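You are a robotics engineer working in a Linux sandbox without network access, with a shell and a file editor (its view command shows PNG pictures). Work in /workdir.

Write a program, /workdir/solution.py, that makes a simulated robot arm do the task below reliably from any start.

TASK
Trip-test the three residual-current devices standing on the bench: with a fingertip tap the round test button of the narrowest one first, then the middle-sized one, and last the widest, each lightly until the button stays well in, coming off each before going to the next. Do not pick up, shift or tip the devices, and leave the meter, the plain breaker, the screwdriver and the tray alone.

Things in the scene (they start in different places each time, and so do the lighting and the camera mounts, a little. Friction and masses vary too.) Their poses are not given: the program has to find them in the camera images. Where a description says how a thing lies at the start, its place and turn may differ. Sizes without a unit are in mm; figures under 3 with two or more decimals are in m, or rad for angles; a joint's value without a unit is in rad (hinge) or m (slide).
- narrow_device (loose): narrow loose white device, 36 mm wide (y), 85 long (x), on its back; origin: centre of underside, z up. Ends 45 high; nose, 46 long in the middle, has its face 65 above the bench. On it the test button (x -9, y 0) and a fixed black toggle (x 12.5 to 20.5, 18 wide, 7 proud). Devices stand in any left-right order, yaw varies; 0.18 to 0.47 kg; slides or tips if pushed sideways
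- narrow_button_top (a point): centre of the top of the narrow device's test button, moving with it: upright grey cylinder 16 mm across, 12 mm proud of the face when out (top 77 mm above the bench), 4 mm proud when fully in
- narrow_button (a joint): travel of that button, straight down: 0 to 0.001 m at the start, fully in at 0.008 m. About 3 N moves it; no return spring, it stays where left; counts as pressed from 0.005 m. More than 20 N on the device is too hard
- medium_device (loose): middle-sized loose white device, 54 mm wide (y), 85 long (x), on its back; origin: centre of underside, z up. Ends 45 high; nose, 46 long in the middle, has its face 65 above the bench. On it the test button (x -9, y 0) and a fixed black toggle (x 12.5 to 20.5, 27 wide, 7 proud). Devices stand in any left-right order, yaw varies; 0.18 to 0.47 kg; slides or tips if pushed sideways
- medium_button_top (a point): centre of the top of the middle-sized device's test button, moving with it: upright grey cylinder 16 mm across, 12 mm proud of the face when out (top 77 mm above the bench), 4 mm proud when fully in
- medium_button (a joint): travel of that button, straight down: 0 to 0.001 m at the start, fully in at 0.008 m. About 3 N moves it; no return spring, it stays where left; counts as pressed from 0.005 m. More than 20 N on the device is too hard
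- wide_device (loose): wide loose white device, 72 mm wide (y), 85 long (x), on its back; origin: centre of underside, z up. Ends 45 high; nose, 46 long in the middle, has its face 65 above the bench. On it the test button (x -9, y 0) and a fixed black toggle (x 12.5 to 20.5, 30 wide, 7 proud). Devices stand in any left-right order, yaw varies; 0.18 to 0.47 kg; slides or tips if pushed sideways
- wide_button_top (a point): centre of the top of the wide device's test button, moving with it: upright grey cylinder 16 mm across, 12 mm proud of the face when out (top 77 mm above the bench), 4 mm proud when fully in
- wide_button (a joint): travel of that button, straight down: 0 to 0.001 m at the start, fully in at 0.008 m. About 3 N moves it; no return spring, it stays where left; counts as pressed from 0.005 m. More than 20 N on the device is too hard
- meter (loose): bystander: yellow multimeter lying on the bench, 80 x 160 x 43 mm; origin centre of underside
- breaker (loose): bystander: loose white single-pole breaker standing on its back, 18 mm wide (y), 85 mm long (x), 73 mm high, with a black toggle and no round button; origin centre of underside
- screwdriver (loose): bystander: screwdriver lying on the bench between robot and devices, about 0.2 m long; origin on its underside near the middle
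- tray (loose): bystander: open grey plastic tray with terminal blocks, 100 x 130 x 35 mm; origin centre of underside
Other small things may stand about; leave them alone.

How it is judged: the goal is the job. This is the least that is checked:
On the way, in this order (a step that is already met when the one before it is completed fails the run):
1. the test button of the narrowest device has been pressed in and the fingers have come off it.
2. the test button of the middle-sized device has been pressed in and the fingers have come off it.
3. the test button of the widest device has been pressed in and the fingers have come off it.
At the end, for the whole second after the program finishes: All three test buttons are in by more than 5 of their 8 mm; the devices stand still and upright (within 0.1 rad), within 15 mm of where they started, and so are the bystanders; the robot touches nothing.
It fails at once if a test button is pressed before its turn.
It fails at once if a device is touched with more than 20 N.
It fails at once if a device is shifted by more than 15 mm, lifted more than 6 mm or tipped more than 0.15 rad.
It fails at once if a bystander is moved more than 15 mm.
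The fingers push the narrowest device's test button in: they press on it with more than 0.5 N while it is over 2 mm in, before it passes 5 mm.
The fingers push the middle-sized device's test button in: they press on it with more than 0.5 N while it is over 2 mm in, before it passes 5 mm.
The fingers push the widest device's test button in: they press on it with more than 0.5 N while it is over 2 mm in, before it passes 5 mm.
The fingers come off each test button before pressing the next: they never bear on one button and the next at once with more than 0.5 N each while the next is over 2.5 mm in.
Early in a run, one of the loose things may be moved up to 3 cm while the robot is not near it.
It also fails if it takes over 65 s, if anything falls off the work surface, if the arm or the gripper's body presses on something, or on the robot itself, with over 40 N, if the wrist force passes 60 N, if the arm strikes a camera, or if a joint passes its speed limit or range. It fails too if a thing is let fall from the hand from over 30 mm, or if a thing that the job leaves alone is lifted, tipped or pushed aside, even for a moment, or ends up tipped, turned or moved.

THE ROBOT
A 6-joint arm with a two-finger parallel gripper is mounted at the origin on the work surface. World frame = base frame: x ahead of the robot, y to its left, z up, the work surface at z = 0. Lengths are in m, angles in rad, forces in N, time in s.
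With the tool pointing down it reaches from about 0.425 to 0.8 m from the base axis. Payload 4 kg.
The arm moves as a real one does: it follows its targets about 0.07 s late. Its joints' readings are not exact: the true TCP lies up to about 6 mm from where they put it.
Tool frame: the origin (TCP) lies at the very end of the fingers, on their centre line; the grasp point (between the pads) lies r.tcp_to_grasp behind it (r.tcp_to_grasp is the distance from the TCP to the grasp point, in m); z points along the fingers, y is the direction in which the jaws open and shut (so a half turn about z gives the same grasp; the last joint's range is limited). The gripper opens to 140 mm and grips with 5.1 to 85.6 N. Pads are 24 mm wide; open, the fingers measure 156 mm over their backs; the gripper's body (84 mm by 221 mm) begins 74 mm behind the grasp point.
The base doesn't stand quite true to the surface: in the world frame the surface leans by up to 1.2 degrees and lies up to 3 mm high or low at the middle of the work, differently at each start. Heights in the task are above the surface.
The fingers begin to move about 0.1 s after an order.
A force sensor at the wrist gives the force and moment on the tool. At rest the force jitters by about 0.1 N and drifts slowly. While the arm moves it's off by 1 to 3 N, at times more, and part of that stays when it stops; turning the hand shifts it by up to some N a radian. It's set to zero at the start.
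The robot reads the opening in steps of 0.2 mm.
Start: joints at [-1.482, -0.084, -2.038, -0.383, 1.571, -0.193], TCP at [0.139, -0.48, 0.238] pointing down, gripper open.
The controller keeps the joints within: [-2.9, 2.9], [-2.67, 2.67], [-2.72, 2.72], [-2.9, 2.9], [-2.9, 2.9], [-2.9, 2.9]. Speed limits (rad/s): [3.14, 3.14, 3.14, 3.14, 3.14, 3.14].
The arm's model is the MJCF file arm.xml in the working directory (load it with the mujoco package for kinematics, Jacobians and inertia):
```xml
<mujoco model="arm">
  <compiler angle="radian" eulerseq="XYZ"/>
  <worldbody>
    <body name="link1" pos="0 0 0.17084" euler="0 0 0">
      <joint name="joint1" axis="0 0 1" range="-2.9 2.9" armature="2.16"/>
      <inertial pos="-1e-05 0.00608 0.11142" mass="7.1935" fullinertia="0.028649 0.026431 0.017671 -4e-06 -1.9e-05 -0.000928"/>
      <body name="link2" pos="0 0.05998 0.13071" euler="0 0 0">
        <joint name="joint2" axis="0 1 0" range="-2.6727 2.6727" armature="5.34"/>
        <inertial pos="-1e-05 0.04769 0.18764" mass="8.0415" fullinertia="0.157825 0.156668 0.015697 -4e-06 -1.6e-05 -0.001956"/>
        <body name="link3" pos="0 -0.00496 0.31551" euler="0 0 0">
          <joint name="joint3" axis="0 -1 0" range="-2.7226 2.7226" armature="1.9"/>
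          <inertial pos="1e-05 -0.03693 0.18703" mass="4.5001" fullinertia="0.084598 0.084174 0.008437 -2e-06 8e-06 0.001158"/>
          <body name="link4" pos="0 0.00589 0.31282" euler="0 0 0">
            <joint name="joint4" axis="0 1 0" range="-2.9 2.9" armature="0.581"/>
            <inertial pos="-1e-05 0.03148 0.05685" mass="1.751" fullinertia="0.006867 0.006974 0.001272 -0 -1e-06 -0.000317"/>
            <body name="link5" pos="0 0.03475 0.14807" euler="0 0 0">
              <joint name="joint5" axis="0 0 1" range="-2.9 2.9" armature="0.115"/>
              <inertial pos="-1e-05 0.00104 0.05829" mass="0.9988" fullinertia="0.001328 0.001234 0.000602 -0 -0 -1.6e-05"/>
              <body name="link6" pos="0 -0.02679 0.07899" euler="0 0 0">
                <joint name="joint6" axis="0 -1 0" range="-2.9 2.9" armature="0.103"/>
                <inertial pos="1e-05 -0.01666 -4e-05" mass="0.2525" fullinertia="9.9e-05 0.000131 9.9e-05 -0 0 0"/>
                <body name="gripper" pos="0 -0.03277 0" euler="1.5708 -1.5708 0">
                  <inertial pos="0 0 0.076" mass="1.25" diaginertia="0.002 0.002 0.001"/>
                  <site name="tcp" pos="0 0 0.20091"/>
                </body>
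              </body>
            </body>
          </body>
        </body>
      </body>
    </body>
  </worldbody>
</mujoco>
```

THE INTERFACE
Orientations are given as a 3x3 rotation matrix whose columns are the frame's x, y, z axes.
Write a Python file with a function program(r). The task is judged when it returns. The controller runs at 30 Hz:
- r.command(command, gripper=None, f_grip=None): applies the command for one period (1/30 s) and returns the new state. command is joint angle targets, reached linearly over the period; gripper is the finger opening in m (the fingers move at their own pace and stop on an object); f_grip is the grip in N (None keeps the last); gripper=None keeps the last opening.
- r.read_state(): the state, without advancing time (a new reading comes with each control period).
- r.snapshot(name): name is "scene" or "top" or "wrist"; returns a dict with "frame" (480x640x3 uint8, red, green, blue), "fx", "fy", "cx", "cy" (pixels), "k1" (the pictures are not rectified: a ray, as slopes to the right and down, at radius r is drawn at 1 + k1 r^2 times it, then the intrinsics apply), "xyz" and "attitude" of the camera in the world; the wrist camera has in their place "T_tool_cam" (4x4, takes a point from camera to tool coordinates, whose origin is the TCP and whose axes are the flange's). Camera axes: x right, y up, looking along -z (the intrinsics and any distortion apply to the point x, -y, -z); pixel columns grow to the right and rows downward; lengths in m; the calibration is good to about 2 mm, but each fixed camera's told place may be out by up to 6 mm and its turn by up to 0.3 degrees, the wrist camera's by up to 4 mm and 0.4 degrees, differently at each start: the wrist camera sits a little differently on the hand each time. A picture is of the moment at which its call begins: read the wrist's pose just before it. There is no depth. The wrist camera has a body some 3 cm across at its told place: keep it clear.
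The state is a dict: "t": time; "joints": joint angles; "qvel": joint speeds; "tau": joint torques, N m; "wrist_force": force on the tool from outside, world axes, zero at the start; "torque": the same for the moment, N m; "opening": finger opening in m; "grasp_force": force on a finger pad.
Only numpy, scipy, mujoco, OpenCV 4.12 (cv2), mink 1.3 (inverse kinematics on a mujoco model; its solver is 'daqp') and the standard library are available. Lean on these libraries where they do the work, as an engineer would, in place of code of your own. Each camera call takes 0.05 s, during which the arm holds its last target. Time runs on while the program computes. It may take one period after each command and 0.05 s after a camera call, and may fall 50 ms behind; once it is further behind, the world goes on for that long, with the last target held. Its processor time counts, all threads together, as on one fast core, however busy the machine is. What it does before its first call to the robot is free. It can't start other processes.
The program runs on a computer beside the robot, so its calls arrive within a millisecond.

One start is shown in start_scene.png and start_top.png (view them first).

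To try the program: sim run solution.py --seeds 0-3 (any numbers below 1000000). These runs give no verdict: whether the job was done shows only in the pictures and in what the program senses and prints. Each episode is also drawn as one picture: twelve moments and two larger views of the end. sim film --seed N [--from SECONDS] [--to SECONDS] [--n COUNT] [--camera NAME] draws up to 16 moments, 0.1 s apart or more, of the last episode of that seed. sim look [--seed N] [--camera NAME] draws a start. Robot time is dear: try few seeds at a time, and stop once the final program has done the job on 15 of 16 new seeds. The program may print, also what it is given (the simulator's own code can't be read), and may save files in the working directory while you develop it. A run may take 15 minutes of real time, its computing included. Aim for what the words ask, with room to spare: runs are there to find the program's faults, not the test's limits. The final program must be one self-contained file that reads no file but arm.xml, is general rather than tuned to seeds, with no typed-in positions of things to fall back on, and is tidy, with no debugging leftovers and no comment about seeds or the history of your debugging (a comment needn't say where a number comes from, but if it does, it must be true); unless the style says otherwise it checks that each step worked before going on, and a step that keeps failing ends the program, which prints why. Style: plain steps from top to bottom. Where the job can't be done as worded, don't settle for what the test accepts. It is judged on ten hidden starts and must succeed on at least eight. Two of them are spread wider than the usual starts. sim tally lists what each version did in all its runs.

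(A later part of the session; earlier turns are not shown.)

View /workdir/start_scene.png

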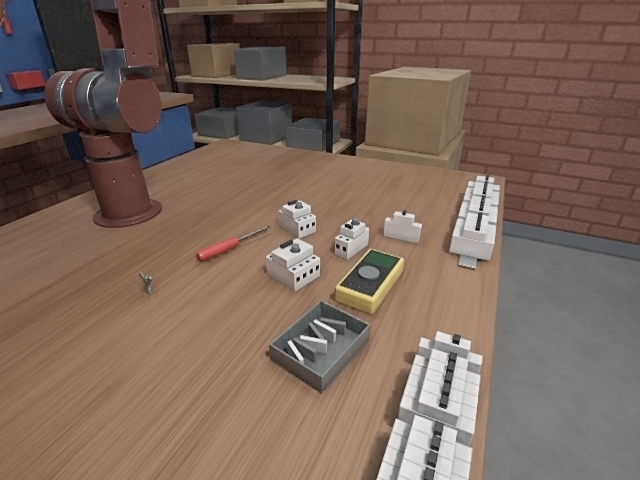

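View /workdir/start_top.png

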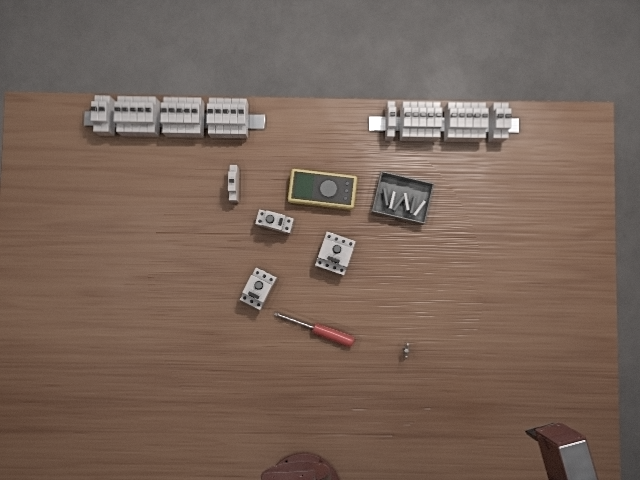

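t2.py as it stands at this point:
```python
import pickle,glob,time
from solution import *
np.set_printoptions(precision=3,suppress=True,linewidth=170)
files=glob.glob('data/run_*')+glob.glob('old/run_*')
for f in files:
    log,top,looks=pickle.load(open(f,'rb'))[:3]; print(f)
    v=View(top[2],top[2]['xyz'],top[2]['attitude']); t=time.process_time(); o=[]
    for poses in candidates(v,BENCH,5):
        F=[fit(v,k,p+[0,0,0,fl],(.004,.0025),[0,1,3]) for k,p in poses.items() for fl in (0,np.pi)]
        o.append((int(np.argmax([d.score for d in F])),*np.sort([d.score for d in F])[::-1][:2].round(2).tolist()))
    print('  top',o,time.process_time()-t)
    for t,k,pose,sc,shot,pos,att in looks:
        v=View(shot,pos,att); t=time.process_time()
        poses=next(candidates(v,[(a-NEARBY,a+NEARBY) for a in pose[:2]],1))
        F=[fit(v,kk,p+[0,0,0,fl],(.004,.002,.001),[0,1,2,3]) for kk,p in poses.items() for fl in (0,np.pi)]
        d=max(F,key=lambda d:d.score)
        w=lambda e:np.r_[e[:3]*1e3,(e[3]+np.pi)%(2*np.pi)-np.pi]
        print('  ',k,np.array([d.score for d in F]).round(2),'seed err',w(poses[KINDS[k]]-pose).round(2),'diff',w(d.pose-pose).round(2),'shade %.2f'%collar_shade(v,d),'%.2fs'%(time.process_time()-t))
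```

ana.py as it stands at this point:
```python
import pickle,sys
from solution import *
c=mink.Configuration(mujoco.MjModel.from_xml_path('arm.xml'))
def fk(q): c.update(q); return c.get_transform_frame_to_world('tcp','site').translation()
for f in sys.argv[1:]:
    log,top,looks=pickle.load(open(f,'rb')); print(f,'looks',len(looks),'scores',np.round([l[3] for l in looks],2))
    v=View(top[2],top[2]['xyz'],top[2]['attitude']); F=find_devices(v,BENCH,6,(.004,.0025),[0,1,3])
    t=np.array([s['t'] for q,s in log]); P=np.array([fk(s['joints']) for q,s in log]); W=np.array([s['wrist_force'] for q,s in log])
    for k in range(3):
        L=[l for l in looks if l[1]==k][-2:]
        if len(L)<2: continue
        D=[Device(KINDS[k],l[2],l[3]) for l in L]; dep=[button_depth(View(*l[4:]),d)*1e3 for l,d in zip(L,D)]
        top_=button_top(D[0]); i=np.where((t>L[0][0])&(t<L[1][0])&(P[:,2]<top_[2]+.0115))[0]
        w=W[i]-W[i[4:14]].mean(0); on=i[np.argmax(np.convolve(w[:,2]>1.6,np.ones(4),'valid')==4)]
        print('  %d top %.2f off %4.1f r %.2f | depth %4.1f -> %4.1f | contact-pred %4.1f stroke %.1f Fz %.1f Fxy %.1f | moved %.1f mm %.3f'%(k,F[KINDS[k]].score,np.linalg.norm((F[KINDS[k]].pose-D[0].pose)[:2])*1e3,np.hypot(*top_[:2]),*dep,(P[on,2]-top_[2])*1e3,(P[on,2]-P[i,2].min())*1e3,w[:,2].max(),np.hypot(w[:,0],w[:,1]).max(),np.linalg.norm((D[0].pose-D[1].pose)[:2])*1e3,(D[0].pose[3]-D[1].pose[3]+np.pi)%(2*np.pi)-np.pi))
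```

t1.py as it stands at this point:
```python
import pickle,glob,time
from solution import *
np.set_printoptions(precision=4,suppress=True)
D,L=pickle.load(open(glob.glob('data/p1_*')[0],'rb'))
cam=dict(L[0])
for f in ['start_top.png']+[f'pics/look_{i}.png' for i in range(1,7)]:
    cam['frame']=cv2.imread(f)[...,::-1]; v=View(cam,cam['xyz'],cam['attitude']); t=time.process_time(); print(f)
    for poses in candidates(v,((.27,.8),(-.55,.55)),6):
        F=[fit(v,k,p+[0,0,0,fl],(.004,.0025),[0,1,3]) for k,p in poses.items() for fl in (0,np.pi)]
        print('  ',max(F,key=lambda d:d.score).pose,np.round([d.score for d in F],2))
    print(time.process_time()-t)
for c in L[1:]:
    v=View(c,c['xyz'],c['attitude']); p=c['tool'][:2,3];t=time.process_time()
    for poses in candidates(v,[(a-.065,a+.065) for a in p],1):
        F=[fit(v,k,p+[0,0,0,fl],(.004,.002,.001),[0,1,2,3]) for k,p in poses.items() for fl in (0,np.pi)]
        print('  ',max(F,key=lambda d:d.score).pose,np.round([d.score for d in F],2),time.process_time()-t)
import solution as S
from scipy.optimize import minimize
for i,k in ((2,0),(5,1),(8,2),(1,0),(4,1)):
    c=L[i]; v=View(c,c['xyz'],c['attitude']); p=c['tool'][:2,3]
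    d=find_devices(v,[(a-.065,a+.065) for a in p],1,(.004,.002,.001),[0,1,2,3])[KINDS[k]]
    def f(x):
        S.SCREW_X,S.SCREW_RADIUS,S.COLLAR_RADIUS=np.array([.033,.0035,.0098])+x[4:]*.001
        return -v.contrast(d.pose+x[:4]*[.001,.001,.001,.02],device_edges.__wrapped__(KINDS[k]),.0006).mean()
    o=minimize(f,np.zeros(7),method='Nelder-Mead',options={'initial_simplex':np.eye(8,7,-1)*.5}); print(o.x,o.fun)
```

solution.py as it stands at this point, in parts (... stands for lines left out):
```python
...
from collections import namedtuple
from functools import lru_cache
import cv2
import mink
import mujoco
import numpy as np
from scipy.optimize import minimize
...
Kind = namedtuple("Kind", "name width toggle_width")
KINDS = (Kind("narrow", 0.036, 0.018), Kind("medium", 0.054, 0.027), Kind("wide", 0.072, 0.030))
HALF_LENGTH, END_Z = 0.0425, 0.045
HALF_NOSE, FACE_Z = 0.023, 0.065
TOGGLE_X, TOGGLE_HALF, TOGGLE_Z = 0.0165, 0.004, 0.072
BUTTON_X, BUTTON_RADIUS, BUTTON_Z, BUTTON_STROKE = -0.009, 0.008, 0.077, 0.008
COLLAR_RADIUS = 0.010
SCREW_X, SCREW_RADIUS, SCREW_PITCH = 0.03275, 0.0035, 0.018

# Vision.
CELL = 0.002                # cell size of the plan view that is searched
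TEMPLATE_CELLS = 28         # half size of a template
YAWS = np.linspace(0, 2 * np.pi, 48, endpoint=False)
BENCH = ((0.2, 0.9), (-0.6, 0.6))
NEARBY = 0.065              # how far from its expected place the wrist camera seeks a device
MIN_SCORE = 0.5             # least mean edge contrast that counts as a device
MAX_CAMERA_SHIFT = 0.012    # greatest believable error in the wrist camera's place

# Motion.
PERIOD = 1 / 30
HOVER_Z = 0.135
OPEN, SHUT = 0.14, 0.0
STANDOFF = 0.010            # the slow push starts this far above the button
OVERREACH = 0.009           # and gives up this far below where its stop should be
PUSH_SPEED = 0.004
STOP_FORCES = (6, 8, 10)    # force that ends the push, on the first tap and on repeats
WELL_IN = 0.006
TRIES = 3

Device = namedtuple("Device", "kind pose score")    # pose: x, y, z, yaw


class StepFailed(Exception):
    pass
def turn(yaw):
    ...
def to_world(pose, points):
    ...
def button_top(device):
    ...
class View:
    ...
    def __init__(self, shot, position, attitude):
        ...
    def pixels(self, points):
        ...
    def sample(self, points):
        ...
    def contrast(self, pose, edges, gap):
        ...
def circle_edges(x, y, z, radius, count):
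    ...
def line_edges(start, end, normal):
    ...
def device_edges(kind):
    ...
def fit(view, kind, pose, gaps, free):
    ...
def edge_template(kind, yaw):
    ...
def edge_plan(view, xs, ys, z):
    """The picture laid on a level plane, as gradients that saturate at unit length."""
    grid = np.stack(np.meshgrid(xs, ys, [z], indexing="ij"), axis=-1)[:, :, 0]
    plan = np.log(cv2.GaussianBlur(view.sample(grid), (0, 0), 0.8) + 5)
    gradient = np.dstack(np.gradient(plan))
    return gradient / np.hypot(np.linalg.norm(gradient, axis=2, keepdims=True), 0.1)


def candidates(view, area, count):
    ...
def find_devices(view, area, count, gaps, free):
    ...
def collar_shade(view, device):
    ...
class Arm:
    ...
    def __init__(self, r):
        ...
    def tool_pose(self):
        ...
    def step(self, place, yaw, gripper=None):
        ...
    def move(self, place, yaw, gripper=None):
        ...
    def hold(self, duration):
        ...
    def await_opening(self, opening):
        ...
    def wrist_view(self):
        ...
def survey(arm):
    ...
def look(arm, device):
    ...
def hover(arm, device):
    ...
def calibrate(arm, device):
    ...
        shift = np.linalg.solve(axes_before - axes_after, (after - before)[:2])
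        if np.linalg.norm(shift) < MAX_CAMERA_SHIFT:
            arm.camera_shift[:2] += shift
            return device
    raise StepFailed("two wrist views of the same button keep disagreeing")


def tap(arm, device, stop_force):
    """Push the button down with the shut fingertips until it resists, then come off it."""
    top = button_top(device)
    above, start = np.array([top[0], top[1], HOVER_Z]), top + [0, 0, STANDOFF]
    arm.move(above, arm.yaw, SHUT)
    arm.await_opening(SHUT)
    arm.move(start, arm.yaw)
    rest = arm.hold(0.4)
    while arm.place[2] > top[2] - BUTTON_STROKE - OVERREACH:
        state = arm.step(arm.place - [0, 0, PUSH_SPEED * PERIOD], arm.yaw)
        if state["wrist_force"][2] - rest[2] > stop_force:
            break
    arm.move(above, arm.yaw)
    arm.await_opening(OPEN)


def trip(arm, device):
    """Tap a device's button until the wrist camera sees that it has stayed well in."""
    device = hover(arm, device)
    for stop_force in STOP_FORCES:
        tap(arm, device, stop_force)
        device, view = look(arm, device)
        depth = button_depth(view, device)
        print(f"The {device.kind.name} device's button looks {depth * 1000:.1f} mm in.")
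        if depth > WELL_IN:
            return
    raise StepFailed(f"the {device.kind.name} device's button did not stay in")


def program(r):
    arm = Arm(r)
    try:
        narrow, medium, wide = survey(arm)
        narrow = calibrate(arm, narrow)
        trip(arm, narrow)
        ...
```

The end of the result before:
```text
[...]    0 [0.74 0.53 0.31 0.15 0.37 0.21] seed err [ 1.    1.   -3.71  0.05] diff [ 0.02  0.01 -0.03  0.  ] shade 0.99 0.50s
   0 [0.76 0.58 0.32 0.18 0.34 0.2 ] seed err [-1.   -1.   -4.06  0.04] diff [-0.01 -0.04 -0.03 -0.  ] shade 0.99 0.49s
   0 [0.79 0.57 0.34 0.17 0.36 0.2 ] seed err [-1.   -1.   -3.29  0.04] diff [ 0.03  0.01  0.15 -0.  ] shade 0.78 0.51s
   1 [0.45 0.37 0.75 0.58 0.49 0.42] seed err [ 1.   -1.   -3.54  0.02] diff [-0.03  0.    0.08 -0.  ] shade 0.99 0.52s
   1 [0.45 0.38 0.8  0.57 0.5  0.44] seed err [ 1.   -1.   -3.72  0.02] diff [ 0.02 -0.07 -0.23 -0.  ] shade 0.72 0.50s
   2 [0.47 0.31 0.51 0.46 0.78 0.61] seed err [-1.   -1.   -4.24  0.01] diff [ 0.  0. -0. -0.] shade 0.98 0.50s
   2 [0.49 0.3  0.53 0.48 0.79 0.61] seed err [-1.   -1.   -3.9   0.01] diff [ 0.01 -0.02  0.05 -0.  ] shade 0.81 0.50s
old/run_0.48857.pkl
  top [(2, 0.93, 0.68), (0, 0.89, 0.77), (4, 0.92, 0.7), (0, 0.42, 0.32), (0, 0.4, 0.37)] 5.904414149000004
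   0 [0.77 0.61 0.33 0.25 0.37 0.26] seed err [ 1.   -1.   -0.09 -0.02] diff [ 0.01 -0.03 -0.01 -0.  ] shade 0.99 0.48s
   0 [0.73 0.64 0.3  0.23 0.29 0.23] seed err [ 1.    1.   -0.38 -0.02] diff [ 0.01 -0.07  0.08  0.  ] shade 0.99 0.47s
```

```bash
cd /workdir; python3 - <<'E'
import re
s=open('solution.py').read()
def rep(name,new):
    global s
    a=s.index('def '+name+'('); m=re.search(r'\n\n\n',s[a:]); b=a+m.start() if m else len(s)
    s=s[:a]+new.strip('\n')+(s[b:] if m else '\n')
s=s.replace("CELL = 0.002 ","CELL = 0.003 ").replace("TEMPLATE_CELLS = 28","TEMPLATE_CELLS = 19").replace("2 * np.pi, 48,","2 * np.pi, 40,").replace("MIN_SCORE = 0.5 ","MIN_SCORE = 0.55").replace("(0, 0), 0.8) + 5","(0, 0), 0.6) + 5").replace("keepdims=True), 0.1)","keepdims=True), 0.12)")
s=s.replace("BENCH = ((0.2, 0.9), (-0.6, 0.6))","BENCH = ((0.15, 0.85), (-0.65, 0.65))   # x and y range searched by the top camera")
s=s.replace("WELL_IN = 0.006\n","TOUCH_FORCE = 1.5           # half of what moves a button\nWELL_IN = 0.006\n")
s=s.replace("MAX_CAMERA_SHIFT =","COLLAR_SHOWS = 0.88         # collar shade below which a button is well in\nMAX_CAMERA_SHIFT =")
rep('tap','''
def tap(arm, device, stop_force):
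    """Push the button to its stop with the shut fingertips, then come off it.

    Returns the stroke felt between touch and stop, which is zero if no stop was met.
    """
    top = button_top(device)
    above = np.array([top[0], top[1], HOVER_Z])
    arm.move(above, arm.yaw, SHUT)
    arm.await_opening(SHUT)
    arm.move(top + [0, 0, STANDOFF], arm.yaw)
    rest = arm.hold(0.4)
    touch_z, stroke = arm.tool_pose()[2, 3], 0.0
    while arm.place[2] > top[2] - BUTTON_STROKE - OVERREACH:
        state = arm.step(arm.place - [0, 0, PUSH_SPEED * PERIOD], arm.yaw)
        force, z = state["wrist_force"][2] - rest[2], arm.tool_pose()[2, 3]
        if force < TOUCH_FORCE:
            touch_z = z
        elif force > stop_force:
            stroke = touch_z - z
            break
    arm.move(above, arm.yaw)
    arm.await_opening(OPEN)
    return stroke
''')
rep('trip','''
def trip(arm, device):
    """Tap a device's button until it is seen to be well in, or was felt to go all the way."""
    device = hover(arm, device)
    for stop_force in STOP_FORCES:
        stroke = tap(arm, device, stop_force)
        device, view = look(arm, device)
        seen_in = collar_shade(view, device) < COLLAR_SHOWS
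        print(f"{device.kind.name} device: stroke of {stroke * 1000:.1f} mm felt, "
              f"button {'seen' if seen_in else 'not seen'} to be in")
        if seen_in or stroke > WELL_IN:
            return
    raise StepFailed(f"the {device.kind.name} device's button did not go in")
''')
open('solution.py','w').write(s)
s=open('ana.py').read().replace("button_depth(View(*l[4:]),d)*1e3","collar_shade(View(*l[4:]),d)").replace("depth %4.1f -> %4.1f","shade %4.2f -> %4.2f").replace("        w=W[i]","        if len(i)<20: continue\n        w=W[i]")
open('ana.py','w').write(s)
E
python3 t2.py | cut -c1-150; python3 - <<'E'
import pickle,glob
from solution import *
cam=dict(pickle.load(open(glob.glob('data/p1_*')[0],'rb'))[1][0])
for f in ['start_top.png']+[f'pics/look_{i}.png' for i in range(1,7)]:
    cam['frame']=cv2.imread(f)[...,::-1]; v=View(cam,cam['xyz'],cam['attitude'])
    print(f,[(d.kind.name,round(d.score,2)) for d in find_devices(v,BENCH,6,(.004,.0025),[0,1,3]).values()])
E
```

```text
data/run_0.52935.pkl
  top [(4, 0.92, 0.7), (0, 0.9, 0.76), (2, 0.92, 0.73), (0, 0.36, 0.33), (0, 0.36, 0.34)] 2.307033989
   0 [0.78 0.58 0.31 0.2  0.39 0.23] seed err [ 1.    1.   -5.17 -0.03] diff [-0.01 -0.01  0.03 -0.  ] shade 0.91 0.32s
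   0 [0.69 0.51 0.32 0.19 0.35 0.24] seed err [-2.   -2.   -4.1  -0.03] diff [ 0.   -0.03 -0.03 -0.  ] shade 0.99 0.33s
   0 [0.78 0.59 0.31 0.22 0.38 0.24] seed err [ 1.    1.   -4.62 -0.03] diff [ 0.04 -0.06  0.23 -0.  ] shade 0.96 0.32s
   0 [0.81 0.58 0.33 0.2  0.4  0.24] seed err [ 1.    1.   -4.18 -0.03] diff [ 0.   -0.02  0.03  0.  ] shade 0.79 0.31s
   1 [0.47 0.4  0.81 0.57 0.49 0.43] seed err [ 1.    1.   -3.09  0.01] diff [ 0.06 -0.03  0.18  0.  ] shade 0.99 0.32s
   1 [0.46 0.4  0.81 0.57 0.48 0.43] seed err [-2.    1.   -2.67  0.02] diff [ 0.02 -0.05  0.15 -0.  ] shade 0.81 0.31s
   2 [0.5  0.29 0.54 0.45 0.8  0.59] seed err [ 1.    1.   -1.83 -0.01] diff [-0.07 -0.01 -0.16 -0.  ] shade 0.99 0.31s
   2 [0.52 0.29 0.53 0.44 0.8  0.57] seed err [ 1.    1.   -1.33 -0.01] diff [-0.07  0.01 -0.14 -0.  ] shade 0.84 0.31s
data/run_0.50012.pkl
  top [(4, 0.93, 0.7), (0, 0.9, 0.78), (2, 0.89, 0.72), (0, 0.37, 0.31), (0, 0.36, 0.33)] 2.235594209000001
   0 [0.84 0.66 0.32 0.25 0.41 0.28] seed err [-2.    1.   -5.39  0.02] diff [ 0.01 -0.   -0.08 -0.  ] shade 1.04 0.30s
   0 [0.85 0.66 0.41 0.34 0.37 0.24] seed err [ 1.   -2.   -5.91  0.03] diff [-0.02 -0.01 -0.14  0.  ] shade 0.96 0.30s
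   0 [0.83 0.63 0.33 0.24 0.42 0.27] seed err [-2.    1.   -4.82  0.02] diff [-0.04 -0.   -0.16 -0.  ] shade 1.02 0.30s
   0 [0.84 0.63 0.4  0.24 0.43 0.27] seed err [-2.    1.   -5.02  0.02] diff [ 0.04 -0.01  0.16 -0.  ] shade 0.77 0.31s
   1 [0.49 0.46 0.82 0.64 0.45 0.44] seed err [1.   1.   2.12 0.04] diff [-0.04  0.02 -0.19 -0.  ] shade 1.00 0.31s
   1 [0.41 0.23 0.84 0.63 0.47 0.44] seed err [1.   1.   2.19 0.04] diff [-0.07 -0.01 -0.2   0.  ] shade 0.77 0.31s
   2 [0.52 0.32 0.59 0.5  0.87 0.67] seed err [ 1.    1.   -1.61 -0.03] diff [ 0.03 -0.02  0.08  0.  ] shade 0.98 0.30s
   2 [0.54 0.31 0.59 0.5  0.89 0.66] seed err [ 1.    1.   -1.13 -0.04] diff [-0.03 -0.04 -0.05 -0.  ] shade 0.78 0.31s
data/run_0.49374.pkl
  top [(0, 0.91, 0.79), (2, 0.88, 0.66), (4, 0.89, 0.71), (4, 0.38, 0.34), (0, 0.34, 0.32)] 2.2444063099999987
   0 [0.71 0.61 0.31 0.22 0.34 0.27] seed err [-2.    1.   -3.63 -0.04] diff [-0.01 -0.    0.07 -0.  ] shade 0.98 0.32s
   0 [0.84 0.69 0.43 0.36 0.35 0.23] seed err [ 1.   -2.   -4.67 -0.03] diff [-0.01  0.   -0.13 -0.  ] shade 0.99 0.31s
   0 [0.73 0.61 0.28 0.21 0.34 0.25] seed err [-2.    1.   -3.65 -0.04] diff [-0.07  0.04 -0.14 -0.  ] shade 0.98 0.31s
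   0 [0.79 0.6  0.36 0.21 0.38 0.25] seed err [-2.    1.   -3.82 -0.03] diff [ 0.07 -0.02  0.23  0.  ] shade 0.70 0.32s
   1 [0.51 0.41 0.78 0.58 0.49 0.41] seed err [-2.    1.   -3.91 -0.05] diff [ 0.03 -0.04  0.15 -0.  ] shade 1.05 0.30s
   1 [0.5  0.43 0.82 0.61 0.49 0.44] seed err [-2.    1.   -3.49 -0.05] diff [-0.07  0.09 -0.32  0.  ] shade 0.76 0.32s
   2 [0.44 0.35 0.54 0.54 0.73 0.63] seed err [ 1.    1.   -0.57  0.05] diff [ 0.01  0.01  0.11 -0.  ] shade 0.99 0.32s
   2 [0.51 0.34 0.53 0.57 0.78 0.61] seed err [ 1.    1.   -0.23  0.05] diff [-0.02 -0.01 -0.08 -0.  ] shade 0.71 0.32s
old/run_0.51917.pkl
  top [(0, 0.86, 0.7), (2, 0.89, 0.68), (4, 0.87, 0.67), (0, 0.37, 0.29), (0, 0.4, 0.39)] 2.271888189000002
   0 [0.77 0.59 0.31 0.18 0.34 0.21] seed err [-2.   -2.   -3.35 -0.01] diff [-0.   -0.01  0.02 -0.  ] shade 1.00 0.32s
   0 [0.74 0.53 0.43 0.35 0.37 0.21] seed err [ 1.    1.   -3.71  0.  ] diff [-0.04 -0.05  0.17 -0.  ] shade 0.99 0.31s
   0 [0.76 0.58 0.31 0.18 0.34 0.2 ] seed err [-2.   -2.   -4.06 -0.01] diff [ 0.12  0.05  0.43 -0.  ] shade 0.99 0.33s
   0 [0.79 0.57 0.34 0.18 0.36 0.2 ] seed err [-2.   -2.   -3.29 -0.02] diff [-0.01 -0.01 -0.08  0.  ] shade 0.78 0.33s
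   1 [0.45 0.37 0.75 0.58 0.49 0.42] seed err [ 1.   -2.   -3.54  0.02] diff [ 0.01  0.   -0.02 -0.  ] shade 0.99 0.34s
   1 [0.45 0.38 0.8  0.57 0.5  0.44] seed err [ 1.   -2.   -3.72  0.02] diff [ 0.02 -0.04 -0.13 -0.  ] shade 0.72 0.33s
   2 [0.47 0.31 0.51 0.45 0.78 0.61] seed err [-2.    1.   -4.24 -0.07] diff [ 0.   -0.01  0.02 -0.  ] shade 0.98 0.32s
   2 [0.49 0.3  0.5  0.46 0.79 0.61] seed err [-2.    1.   -3.9  -0.06] diff [ 0.12 -0.    0.33 -0.  ] shade 0.81 0.32s
old/run_0.48857.pkl
  top [(2, 0.93, 0.68), (0, 0.89, 0.77), (4, 0.92, 0.7), (0, 0.33, 0.33), (0, 0.33, 0.27)] 2.359040479000001
   0 [0.77 0.61 0.33 0.25 0.37 0.26] seed err [ 1.    1.   -0.09  0.03] diff [-0.04 -0.02 -0.1   0.  ] shade 0.99 0.34s
   0 [0.73 0.64 0.3  0.22 0.29 0.23] seed err [ 1.    1.   -0.38  0.03] diff [ 0.03 -0.01 -0.03  0.  ] shade 0.99 0.32s
start_top.png [('wide', np.float64(0.91)), ('medium', np.float64(0.92)), ('narrow', np.float64(0.91))]
pics/look_1.png [('narrow', np.float64(0.86)), ('medium', np.float64(0.89)), ('wide', np.float64(0.87))]
pics/look_2.png [('narrow', np.float64(0.89)), ('medium', np.float64(0.93)), ('wide', np.float64(0.93))]
pics/look_3.png [('medium', np.float64(0.89)), ('narrow', np.float64(0.91)), ('wide', np.float64(0.9))]
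pics/look_4.png [('medium', np.float64(0.92)), ('wide', np.float64(0.92)), ('narrow', np.float64(0.9))]
pics/look_5.png [('medium', np.float64(0.91)), ('narrow', np.float64(0.9)), ('wide', np.float64(0.93))]
pics/look_6.png [('narrow', np.float64(0.88)), ('medium', np.float64(0.9)), ('wide', np.float64(0.89))]
```

```bash
cd /workdir; mv data/run_* old/; cat solution.py wrap.txt > dev.py; cp dev.py shift.py; cat >> shift.py <<'E'
_survey=survey
def survey(arm):
    return [d._replace(pose=d.pose+[.035*np.cos(a),.035*np.sin(a),0,.3]) for d,a in zip(_survey(arm),(0.3,2.0,3.8))]
E
sim run shift.py --seeds 2; python3 ana.py data/run_*; sim film --seed 2 --from 17 --to 24 --n 12 --camera wrist
```

```text
seed 2: ran (46.08 s, 5.58 s of it while the program computed)
  peaks (forces smoothed over 0.04 s; joint_speed as a share of its limit): {'wrist_N': 9.47, 'joint_speed': 0.67}
  printed:
    narrow device: stroke of 7.5 mm felt, button seen to be in
    medium device: stroke of 7.7 mm felt, button seen to be in
    wide device: stroke of 7.5 mm felt, button seen to be in
    All three test buttons are in.
    log 0.48857
seed 2 drawn, picture: /workdir/pics/film_9_2.png
1 run
data/run_0.48857.pkl looks 11 scores [0.71 0.77 0.72 0.77 0.82 0.75 0.82 0.86 0.84 0.82 0.85]
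  0 top 0.89 off  2.5 r 0.62 | shade 0.99 -> 0.75 | contact-pred -1.8 stroke 7.5 Fz 8.6 Fxy 3.1 | moved 0.8 mm -0.001
  1 top 0.93 off  2.5 r 0.57 | shade 0.98 -> 0.71 | contact-pred -1.4 stroke 7.7 Fz 9.2 Fxy 3.8 | moved 1.0 mm -0.015
  2 top 0.92 off  1.6 r 0.46 | shade 0.89 -> 0.74 | contact-pred -0.4 stroke 7.5 Fz 9.9 Fxy 3.4 | moved 0.7 mm -0.006
picture: /workdir/pics/part_1_2.png
```

View /workdir/pics/part_1_2.png

```bash
cd /workdir; cat solution.py; awk 'length>100' solution.py
```

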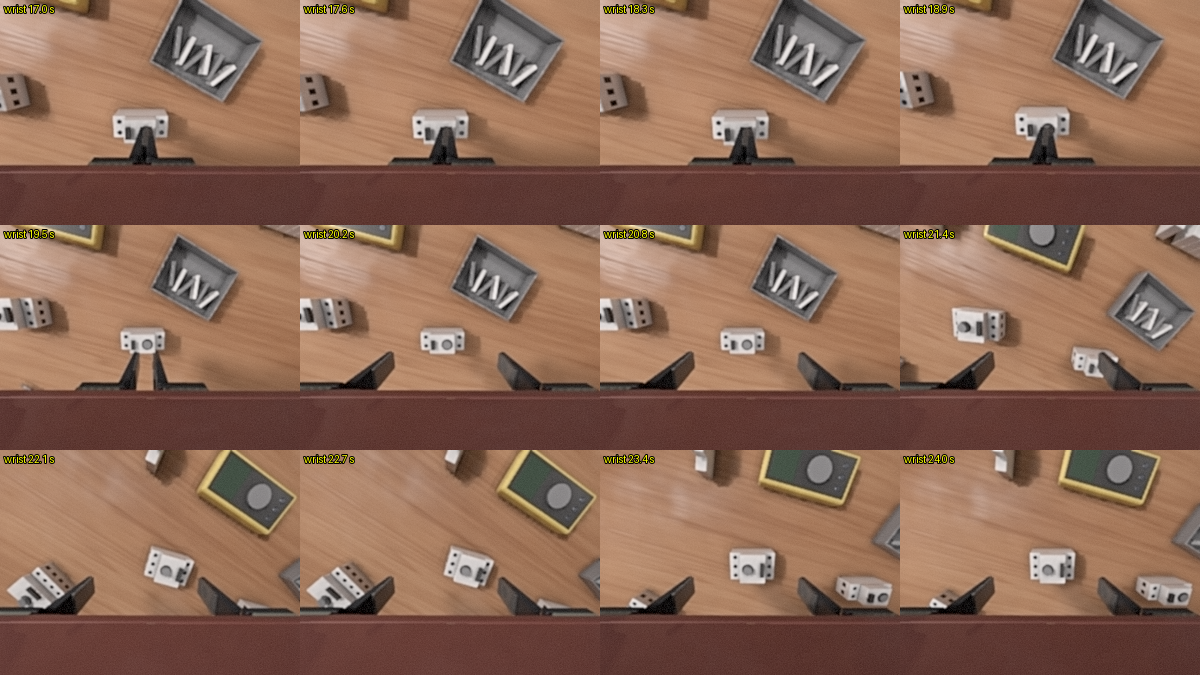

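```text
"""Trip-test three residual-current devices, narrowest first.

The top camera finds the devices. Over each one the wrist camera places the button, the
shut fingertips push it down until the wrist feels its stop, and the wrist camera checks
that it stayed in. Lengths are in m, angles in rad, forces in N.
"""
from collections import namedtuple
from functools import lru_cache

import cv2
import mink
import mujoco
import numpy as np
from scipy.optimize import minimize

# The devices, in the order they are tested, and their shape in their own frame.
Kind = namedtuple("Kind", "name width toggle_width")
KINDS = (Kind("narrow", 0.036, 0.018), Kind("medium", 0.054, 0.027), Kind("wide", 0.072, 0.030))
HALF_LENGTH, END_Z = 0.0425, 0.045
HALF_NOSE, FACE_Z = 0.023, 0.065
TOGGLE_X, TOGGLE_HALF, TOGGLE_Z = 0.0165, 0.004, 0.072
BUTTON_X, BUTTON_RADIUS, BUTTON_Z, BUTTON_STROKE = -0.009, 0.008, 0.077, 0.008
COLLAR_RADIUS = 0.010
SCREW_X, SCREW_RADIUS, SCREW_PITCH = 0.03275, 0.0035, 0.018

# Vision.
CELL = 0.003                # cell size of the plan view that is searched
TEMPLATE_CELLS = 19         # half size of a template
YAWS = np.linspace(0, 2 * np.pi, 40, endpoint=False)
BENCH = ((0.15, 0.85), (-0.65, 0.65))   # x and y range searched by the top camera
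NEARBY = 0.065              # how far from its expected place the wrist camera seeks a device
MIN_SCORE = 0.55            # least mean edge contrast that counts as a device
COLLAR_SHOWS = 0.88         # collar shade below which a button is well in
MAX_CAMERA_SHIFT = 0.012    # greatest believable error in the wrist camera's place

# Motion.
PERIOD = 1 / 30
HOVER_Z = 0.135
OPEN, SHUT = 0.14, 0.0
STANDOFF = 0.010            # the slow push starts this far above the button
OVERREACH = 0.009           # and gives up this far below where its stop should be
PUSH_SPEED = 0.004
STOP_FORCES = (6, 8, 10)    # force that ends the push, on the first tap and on repeats
TOUCH_FORCE = 1.5           # half of what moves a button
WELL_IN = 0.006
TRIES = 3

Device = namedtuple("Device", "kind pose score")    # pose: x, y, z, yaw


class StepFailed(Exception):
    pass


def turn(yaw):
    c, s = np.cos(yaw), np.sin(yaw)
    return np.array([[c, -s, 0], [s, c, 0], [0, 0, 1]])


def to_world(pose, points):
    return np.asarray(points) @ turn(pose[3]).T + pose[:3]


def button_top(device):
    """Centre of the button's top when it is out."""
    return to_world(device.pose, [BUTTON_X, 0, BUTTON_Z])


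# ---------------------------------------------------------------- vision

class View:
    """A picture that can be read at points given in the world frame."""

    def __init__(self, shot, position, attitude):
        self.shot, self.position, self.attitude = shot, position, attitude
        # The darkest channel sets white plastic off from wood and from dark parts alike.
        whiteness = shot["frame"].min(axis=2).astype(np.float32)
        self.image = cv2.GaussianBlur(whiteness, (0, 0), 0.7)

    def pixels(self, points):
        shot = self.shot
        local = (points - self.position) @ self.attitude
        ray = local[..., :2] * [1, -1] / -local[..., 2:]
        ray *= 1 + shot["k1"] * np.sum(ray**2, axis=-1, keepdims=True)
        return ray * [shot["fx"], shot["fy"]] + [shot["cx"], shot["cy"]]

    def sample(self, points):
        """Whiteness at an (m, n, 3) array of points."""
        return cv2.remap(self.image, self.pixels(points).astype(np.float32), None,
                         cv2.INTER_LINEAR, borderMode=cv2.BORDER_REPLICATE)

    def contrast(self, pose, edges, gap):
        """Per edge point, from -1 to 1: how much lighter it is ahead of its normal than behind."""
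        points, normals = edges[:, :3], edges[:, 3:]
        light, dark = self.sample(to_world(pose, [points + gap * normals, points - gap * normals]))
        return np.tanh(5.0 * (light - dark).astype(float) / (light + dark + 1))


def circle_edges(x, y, z, radius, count):
    """Rows of point and outward normal."""
    angle = np.linspace(0, 2 * np.pi, count, endpoint=False)
    normals = np.column_stack([np.cos(angle), np.sin(angle), np.zeros(count)])
    return np.hstack([[x, y, z] + radius * normals, normals])


def line_edges(start, end, normal):
    """Rows of point and normal, about every 2 mm along a line, short of its corners."""
    count = round(np.linalg.norm(np.subtract(end, start)) / 0.002)
    points = np.linspace(start, end, count + 1)[1:-1]
    return np.hstack([points, np.tile(normal, (len(points), 1))])


@lru_cache
def device_edges(kind):
    """The edges of a device seen from above, with normals that point to the white side."""
    w, t = kind.width / 2, kind.toggle_width / 2
    edges = [circle_edges(x, y, END_Z, SCREW_RADIUS, 10)
             for x in (-SCREW_X, SCREW_X) for y in np.arange(SCREW_PITCH / 2 - w, w, SCREW_PITCH)]
    edges.append(circle_edges(BUTTON_X, 0, FACE_Z, COLLAR_RADIUS, 40))
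    for s in (-1, 1):
        toggle_side = TOGGLE_X + s * TOGGLE_HALF
        edges += [
            line_edges([s * HALF_LENGTH, -w, END_Z], [s * HALF_LENGTH, w, END_Z], [-s, 0, 0]),
            line_edges([-HALF_LENGTH, s * w, END_Z], [-HALF_NOSE, s * w, END_Z], [0, -s, 0]),
            line_edges([-HALF_NOSE, s * w, FACE_Z], [HALF_NOSE, s * w, FACE_Z], [0, -s, 0]),
            line_edges([HALF_NOSE, s * w, END_Z], [HALF_LENGTH, s * w, END_Z], [0, -s, 0]),
            line_edges([toggle_side, -t, TOGGLE_Z], [toggle_side, t, TOGGLE_Z], [s, 0, 0]),
            line_edges([TOGGLE_X - TOGGLE_HALF, s * t, TOGGLE_Z],
                       [TOGGLE_X + TOGGLE_HALF, s * t, TOGGLE_Z], [0, s, 0]),
        ]
    return np.vstack(edges)


def fit(view, kind, pose, gaps, free):
    """Adjust the free parts of a pose until the device's edges lie on the picture's."""
    edges = device_edges(kind)
    for gap in gaps:
        steps = np.diag([gap, gap, 3 * gap, gap / HALF_LENGTH])[free]
        best = minimize(lambda d: -view.contrast(pose + d @ steps, edges, gap).mean(),
                        np.zeros(len(free)), method="Nelder-Mead",
                        options={"initial_simplex": np.eye(len(free) + 1, len(free), -1),
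                                 "xatol": 0.05, "fatol": 1e-3})
        pose = pose + best.x @ steps
    return Device(kind, pose, -best.fun)


def edge_template(kind, yaw):
    """A device's edge normals in plan: x and y channels for its ends, then for its nose."""
    edges = device_edges(kind)
    points, normals = edges[:, :3] @ turn(yaw).T, edges[:, 3:] @ turn(yaw).T
    i, j = np.round(points[:, :2].T / CELL).astype(int) + TEMPLATE_CELLS
    on_nose = (points[:, 2] > (END_Z + FACE_Z) / 2).astype(int)
    size = 2 * TEMPLATE_CELLS + 1
    template = np.zeros((size, size, 2, 2), np.float32)
    np.add.at(template, (i, j, on_nose), normals[:, :2] / len(edges))
    return template.reshape(size, size, 4)


def edge_plan(view, xs, ys, z):
    """The picture laid on a level plane, as gradients that saturate at unit length."""
    grid = np.stack(np.meshgrid(xs, ys, [z], indexing="ij"), axis=-1)[:, :, 0]
    plan = np.log(cv2.GaussianBlur(view.sample(grid), (0, 0), 0.6) + 5)
    gradient = np.dstack(np.gradient(plan))
    return gradient / np.hypot(np.linalg.norm(gradient, axis=2, keepdims=True), 0.12)


def candidates(view, area, count):
    """For the most device-like places in an area, the best rough pose of each kind."""
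    rim = TEMPLATE_CELLS * CELL
    xs, ys = (np.arange(low - rim, high + rim, CELL) for low, high in area)
    plan = np.dstack([edge_plan(view, xs, ys, z) for z in (END_Z, FACE_Z)]).astype(np.float32)
    match = np.array([[cv2.matchTemplate(plan, edge_template(kind, yaw), cv2.TM_CCORR)
                       for yaw in YAWS] for kind in KINDS])
    peaks = match.max(axis=(0, 1))
    near, apart = round(0.012 / CELL), round(0.04 / CELL)
    for _ in range(count):
        i, j = np.unravel_index(peaks.argmax(), peaks.shape)
        cv2.circle(peaks, (int(j), int(i)), apart, -1, cv2.FILLED)
        i0, j0 = max(i - near, 0), max(j - near, 0)
        poses = {}
        for kind, block in zip(KINDS, match[:, :, i0:i + near + 1, j0:j + near + 1]):
            k, di, dj = np.unravel_index(block.argmax(), block.shape)
            poses[kind] = np.array([xs[i0 + di] + rim, ys[j0 + dj] + rim, 0, YAWS[k]])
        yield poses


def find_devices(view, area, count, gaps, free):
    """The best device of each kind seen in an area. Each place counts as the kind it fits best."""
    found = {}
    for poses in candidates(view, area, count):
        fits = [fit(view, kind, pose + [0, 0, 0, flip], gaps, free)
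                for kind, pose in poses.items() for flip in (0, np.pi)]
        device = max(fits, key=lambda d: d.score)
        if device.score > (found[device.kind].score if device.kind in found else MIN_SCORE):
            found[device.kind] = device
    return found


def collar_shade(view, device):
    """Brightness of the collar behind the button, as a share of that of the button's top.

    Seen aslant, a button that is out hides that part of its dark collar; one well in shows it.
    """
    sight = (button_top(device) - view.position) @ turn(device.pose[3])
    angles = np.arctan2(sight[1], sight[0]) + np.linspace(-0.4, 0.4, 9)
    outward = np.column_stack([np.cos(angles), np.sin(angles), np.zeros_like(angles)])
    radii = np.linspace(BUTTON_RADIUS / 2, COLLAR_RADIUS + 0.002, 33)
    points = [BUTTON_X, 0, FACE_Z] + radii[:, None, None] * outward
    profile = view.sample(to_world(device.pose, points)).mean(axis=1)
    return profile[radii > BUTTON_RADIUS].min() / profile[radii < BUTTON_RADIUS].mean()


# ---------------------------------------------------------------- motion

class Arm:
    """Moves the TCP with the fingers pointing down. Yaw is the heading of the tool's x axis."""

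    def __init__(self, r):
        self.r = r
        model = mujoco.MjModel.from_xml_path("arm.xml")
        self.target, self.measured = mink.Configuration(model), mink.Configuration(model)
        self.task = mink.FrameTask("tcp", "site", position_cost=1.0, orientation_cost=1.0)
        self.camera_shift = np.zeros(3)     # correction to the wrist camera's place, tool frame
        self.target.update(r.read_state()["joints"])
        tool = self.tool_pose()
        self.place, self.yaw = tool[:3, 3], np.arctan2(tool[1, 0], tool[0, 0])

    def tool_pose(self):
        self.measured.update(self.r.read_state()["joints"])
        return self.measured.get_transform_frame_to_world("tcp", "site").as_matrix()

    def step(self, place, yaw, gripper=None):
        """Command a pose for one period."""
        rotation = mink.SO3.from_matrix(turn(yaw) @ np.diag([1, -1, -1]))
        self.task.set_target(mink.SE3.from_rotation_and_translation(rotation, place))
        for _ in range(3):
            velocity = mink.solve_ik(self.target, [self.task], PERIOD, "daqp", damping=1e-6)
            self.target.integrate_inplace(velocity, PERIOD)
        if np.linalg.norm(self.task.compute_error(self.target)) > 0.002:
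            raise StepFailed(f"the arm cannot reach {np.round(place, 3)}")
        self.place, self.yaw = np.array(place), yaw
        return self.r.command(self.target.q, gripper=gripper)

    def move(self, place, yaw, gripper=None):
        """Move smoothly, along an arc about the base so as to keep clear of it."""
        start, end = (np.array([np.hypot(p[0], p[1]), np.arctan2(p[1], p[0]), p[2], heading])
                      for p, heading in ((self.place, self.yaw), (place, yaw)))
        change = end - start
        wrist_turn = change[3] - change[1]
        duration = 0.5 + max(np.linalg.norm(place - self.place) / 0.35, abs(wrist_turn) / 1.5)
        for u in np.linspace(0, 1, round(duration / PERIOD) + 1)[1:]:
            radius, bearing, z, heading = start + change * u**3 * (10 - 15 * u + 6 * u**2)
            self.step(turn(bearing) @ [radius, 0, z], heading, gripper)

    def hold(self, duration):
        """Stand still; returns the mean force over the later half of that time."""
        forces = [self.step(self.place, self.yaw)["wrist_force"]
                  for _ in range(round(duration / PERIOD))]
        return np.mean(forces[len(forces) // 2:], axis=0)

    def await_opening(self, opening):
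        for _ in range(round(3 / PERIOD)):
            if abs(self.step(self.place, self.yaw, opening)["opening"] - opening) < 0.002:
                return
        raise StepFailed(f"the fingers did not reach an opening of {opening * 1000:.0f} mm")

    def wrist_view(self):
        self.hold(0.3)
        tool = self.tool_pose()
        shot = self.r.snapshot("wrist")
        camera = tool @ shot["T_tool_cam"]
        return View(shot, camera[:3, 3] + tool[:3, :3] @ self.camera_shift, camera[:3, :3])


# ---------------------------------------------------------------- steps

def survey(arm):
    """Find all three devices with the top camera."""
    for _ in range(TRIES):
        shot = arm.r.snapshot("top")
        view = View(shot, shot["xyz"], shot["attitude"])
        found = find_devices(view, BENCH, count=6, gaps=(0.004, 0.0025), free=[0, 1, 3])
        missing = [kind.name for kind in KINDS if kind not in found]
        if not missing:
            return [found[kind] for kind in KINDS]
    raise StepFailed(f"the top camera did not find the {' and the '.join(missing)} device")


def look(arm, device):
    """Find a device again with the wrist camera; returns it and the view."""
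    area = [(centre - NEARBY, centre + NEARBY) for centre in device.pose[:2]]
    for attempt in range(TRIES):
        view = arm.wrist_view()
        found = find_devices(view, area, count=1 + attempt, gaps=(0.004, 0.002, 0.001),
                             free=[0, 1, 2, 3])
        if device.kind in found:
            return found[device.kind], view
    raise StepFailed(f"the wrist camera did not find the {device.kind.name} device")


def hover(arm, device):
    """Bring the open hand over the button, until the wrist camera agrees that it is there.

    The jaws lie along the device, so that the shut fingers turn their thin side to the toggle.
    Of the two such turns, the one that keeps the wrist camera away from the arm is taken.
    """
    for _ in range(TRIES):
        x, y, _ = button_top(device)
        bearing = np.arctan2(y, x)
        preferred = np.clip(arm.yaw, bearing - 0.15, bearing + 0.15)
        yaw = preferred + (device.pose[3] - preferred) % np.pi - np.pi / 2
        arm.move(np.array([x, y, HOVER_Z]), yaw, OPEN)
        device, _ = look(arm, device)
        off_centre = np.linalg.norm((button_top(device) - arm.place)[:2])
        if off_centre < 0.015 and abs(np.cos(device.pose[3] - yaw)) < 0.15:
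            return device
    raise StepFailed(f"the hand did not settle over the {device.kind.name} device")


def calibrate(arm, device):
    """Correct the wrist camera's place: a button must not seem to move when the hand turns."""
    for _ in range(TRIES):
        device = hover(arm, device)
        before, axes_before = button_top(device), arm.tool_pose()[:2, :2]
        bearing = np.arctan2(arm.place[1], arm.place[0])
        arm.move(arm.place, bearing - np.copysign(np.pi / 2, arm.yaw - bearing))
        device, _ = look(arm, device)
        after, axes_after = button_top(device), arm.tool_pose()[:2, :2]
        shift = np.linalg.solve(axes_before - axes_after, (after - before)[:2])
        if np.linalg.norm(shift) < MAX_CAMERA_SHIFT:
            arm.camera_shift[:2] += shift
            return device
    raise StepFailed("two wrist views of the same button keep disagreeing")


def tap(arm, device, stop_force):
    """Push the button to its stop with the shut fingertips, then come off it.

    Returns the stroke felt between touch and stop, which is zero if no stop was met.
    """
    top = button_top(device)
    above = np.array([top[0], top[1], HOVER_Z])
    arm.move(above, arm.yaw, SHUT)
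    arm.await_opening(SHUT)
    arm.move(top + [0, 0, STANDOFF], arm.yaw)
    rest = arm.hold(0.4)
    touch_z, stroke = arm.tool_pose()[2, 3], 0.0
    while arm.place[2] > top[2] - BUTTON_STROKE - OVERREACH:
        state = arm.step(arm.place - [0, 0, PUSH_SPEED * PERIOD], arm.yaw)
        force, z = state["wrist_force"][2] - rest[2], arm.tool_pose()[2, 3]
        if force < TOUCH_FORCE:
            touch_z = z
        elif force > stop_force:
            stroke = touch_z - z
            break
    arm.move(above, arm.yaw)
    arm.await_opening(OPEN)
    return stroke


def trip(arm, device):
    """Tap a device's button until it is seen to be well in, or was felt to go all the way."""
    device = hover(arm, device)
    for stop_force in STOP_FORCES:
        stroke = tap(arm, device, stop_force)
        device, view = look(arm, device)
        seen_in = collar_shade(view, device) < COLLAR_SHOWS
        print(f"{device.kind.name} device: stroke of {stroke * 1000:.1f} mm felt, "
              f"button {'seen' if seen_in else 'not seen'} to be in")
        if seen_in or stroke > WELL_IN:
            return
    raise StepFailed(f"the {device.kind.name} device's button did not go in")


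def program(r):
    arm = Arm(r)
    try:
        narrow, medium, wide = survey(arm)
        narrow = calibrate(arm, narrow)
        trip(arm, narrow)
        trip(arm, medium)
        trip(arm, wide)
        print("All three test buttons are in.")
    except StepFailed as reason:
        print(f"Stopped: {reason}.")
```

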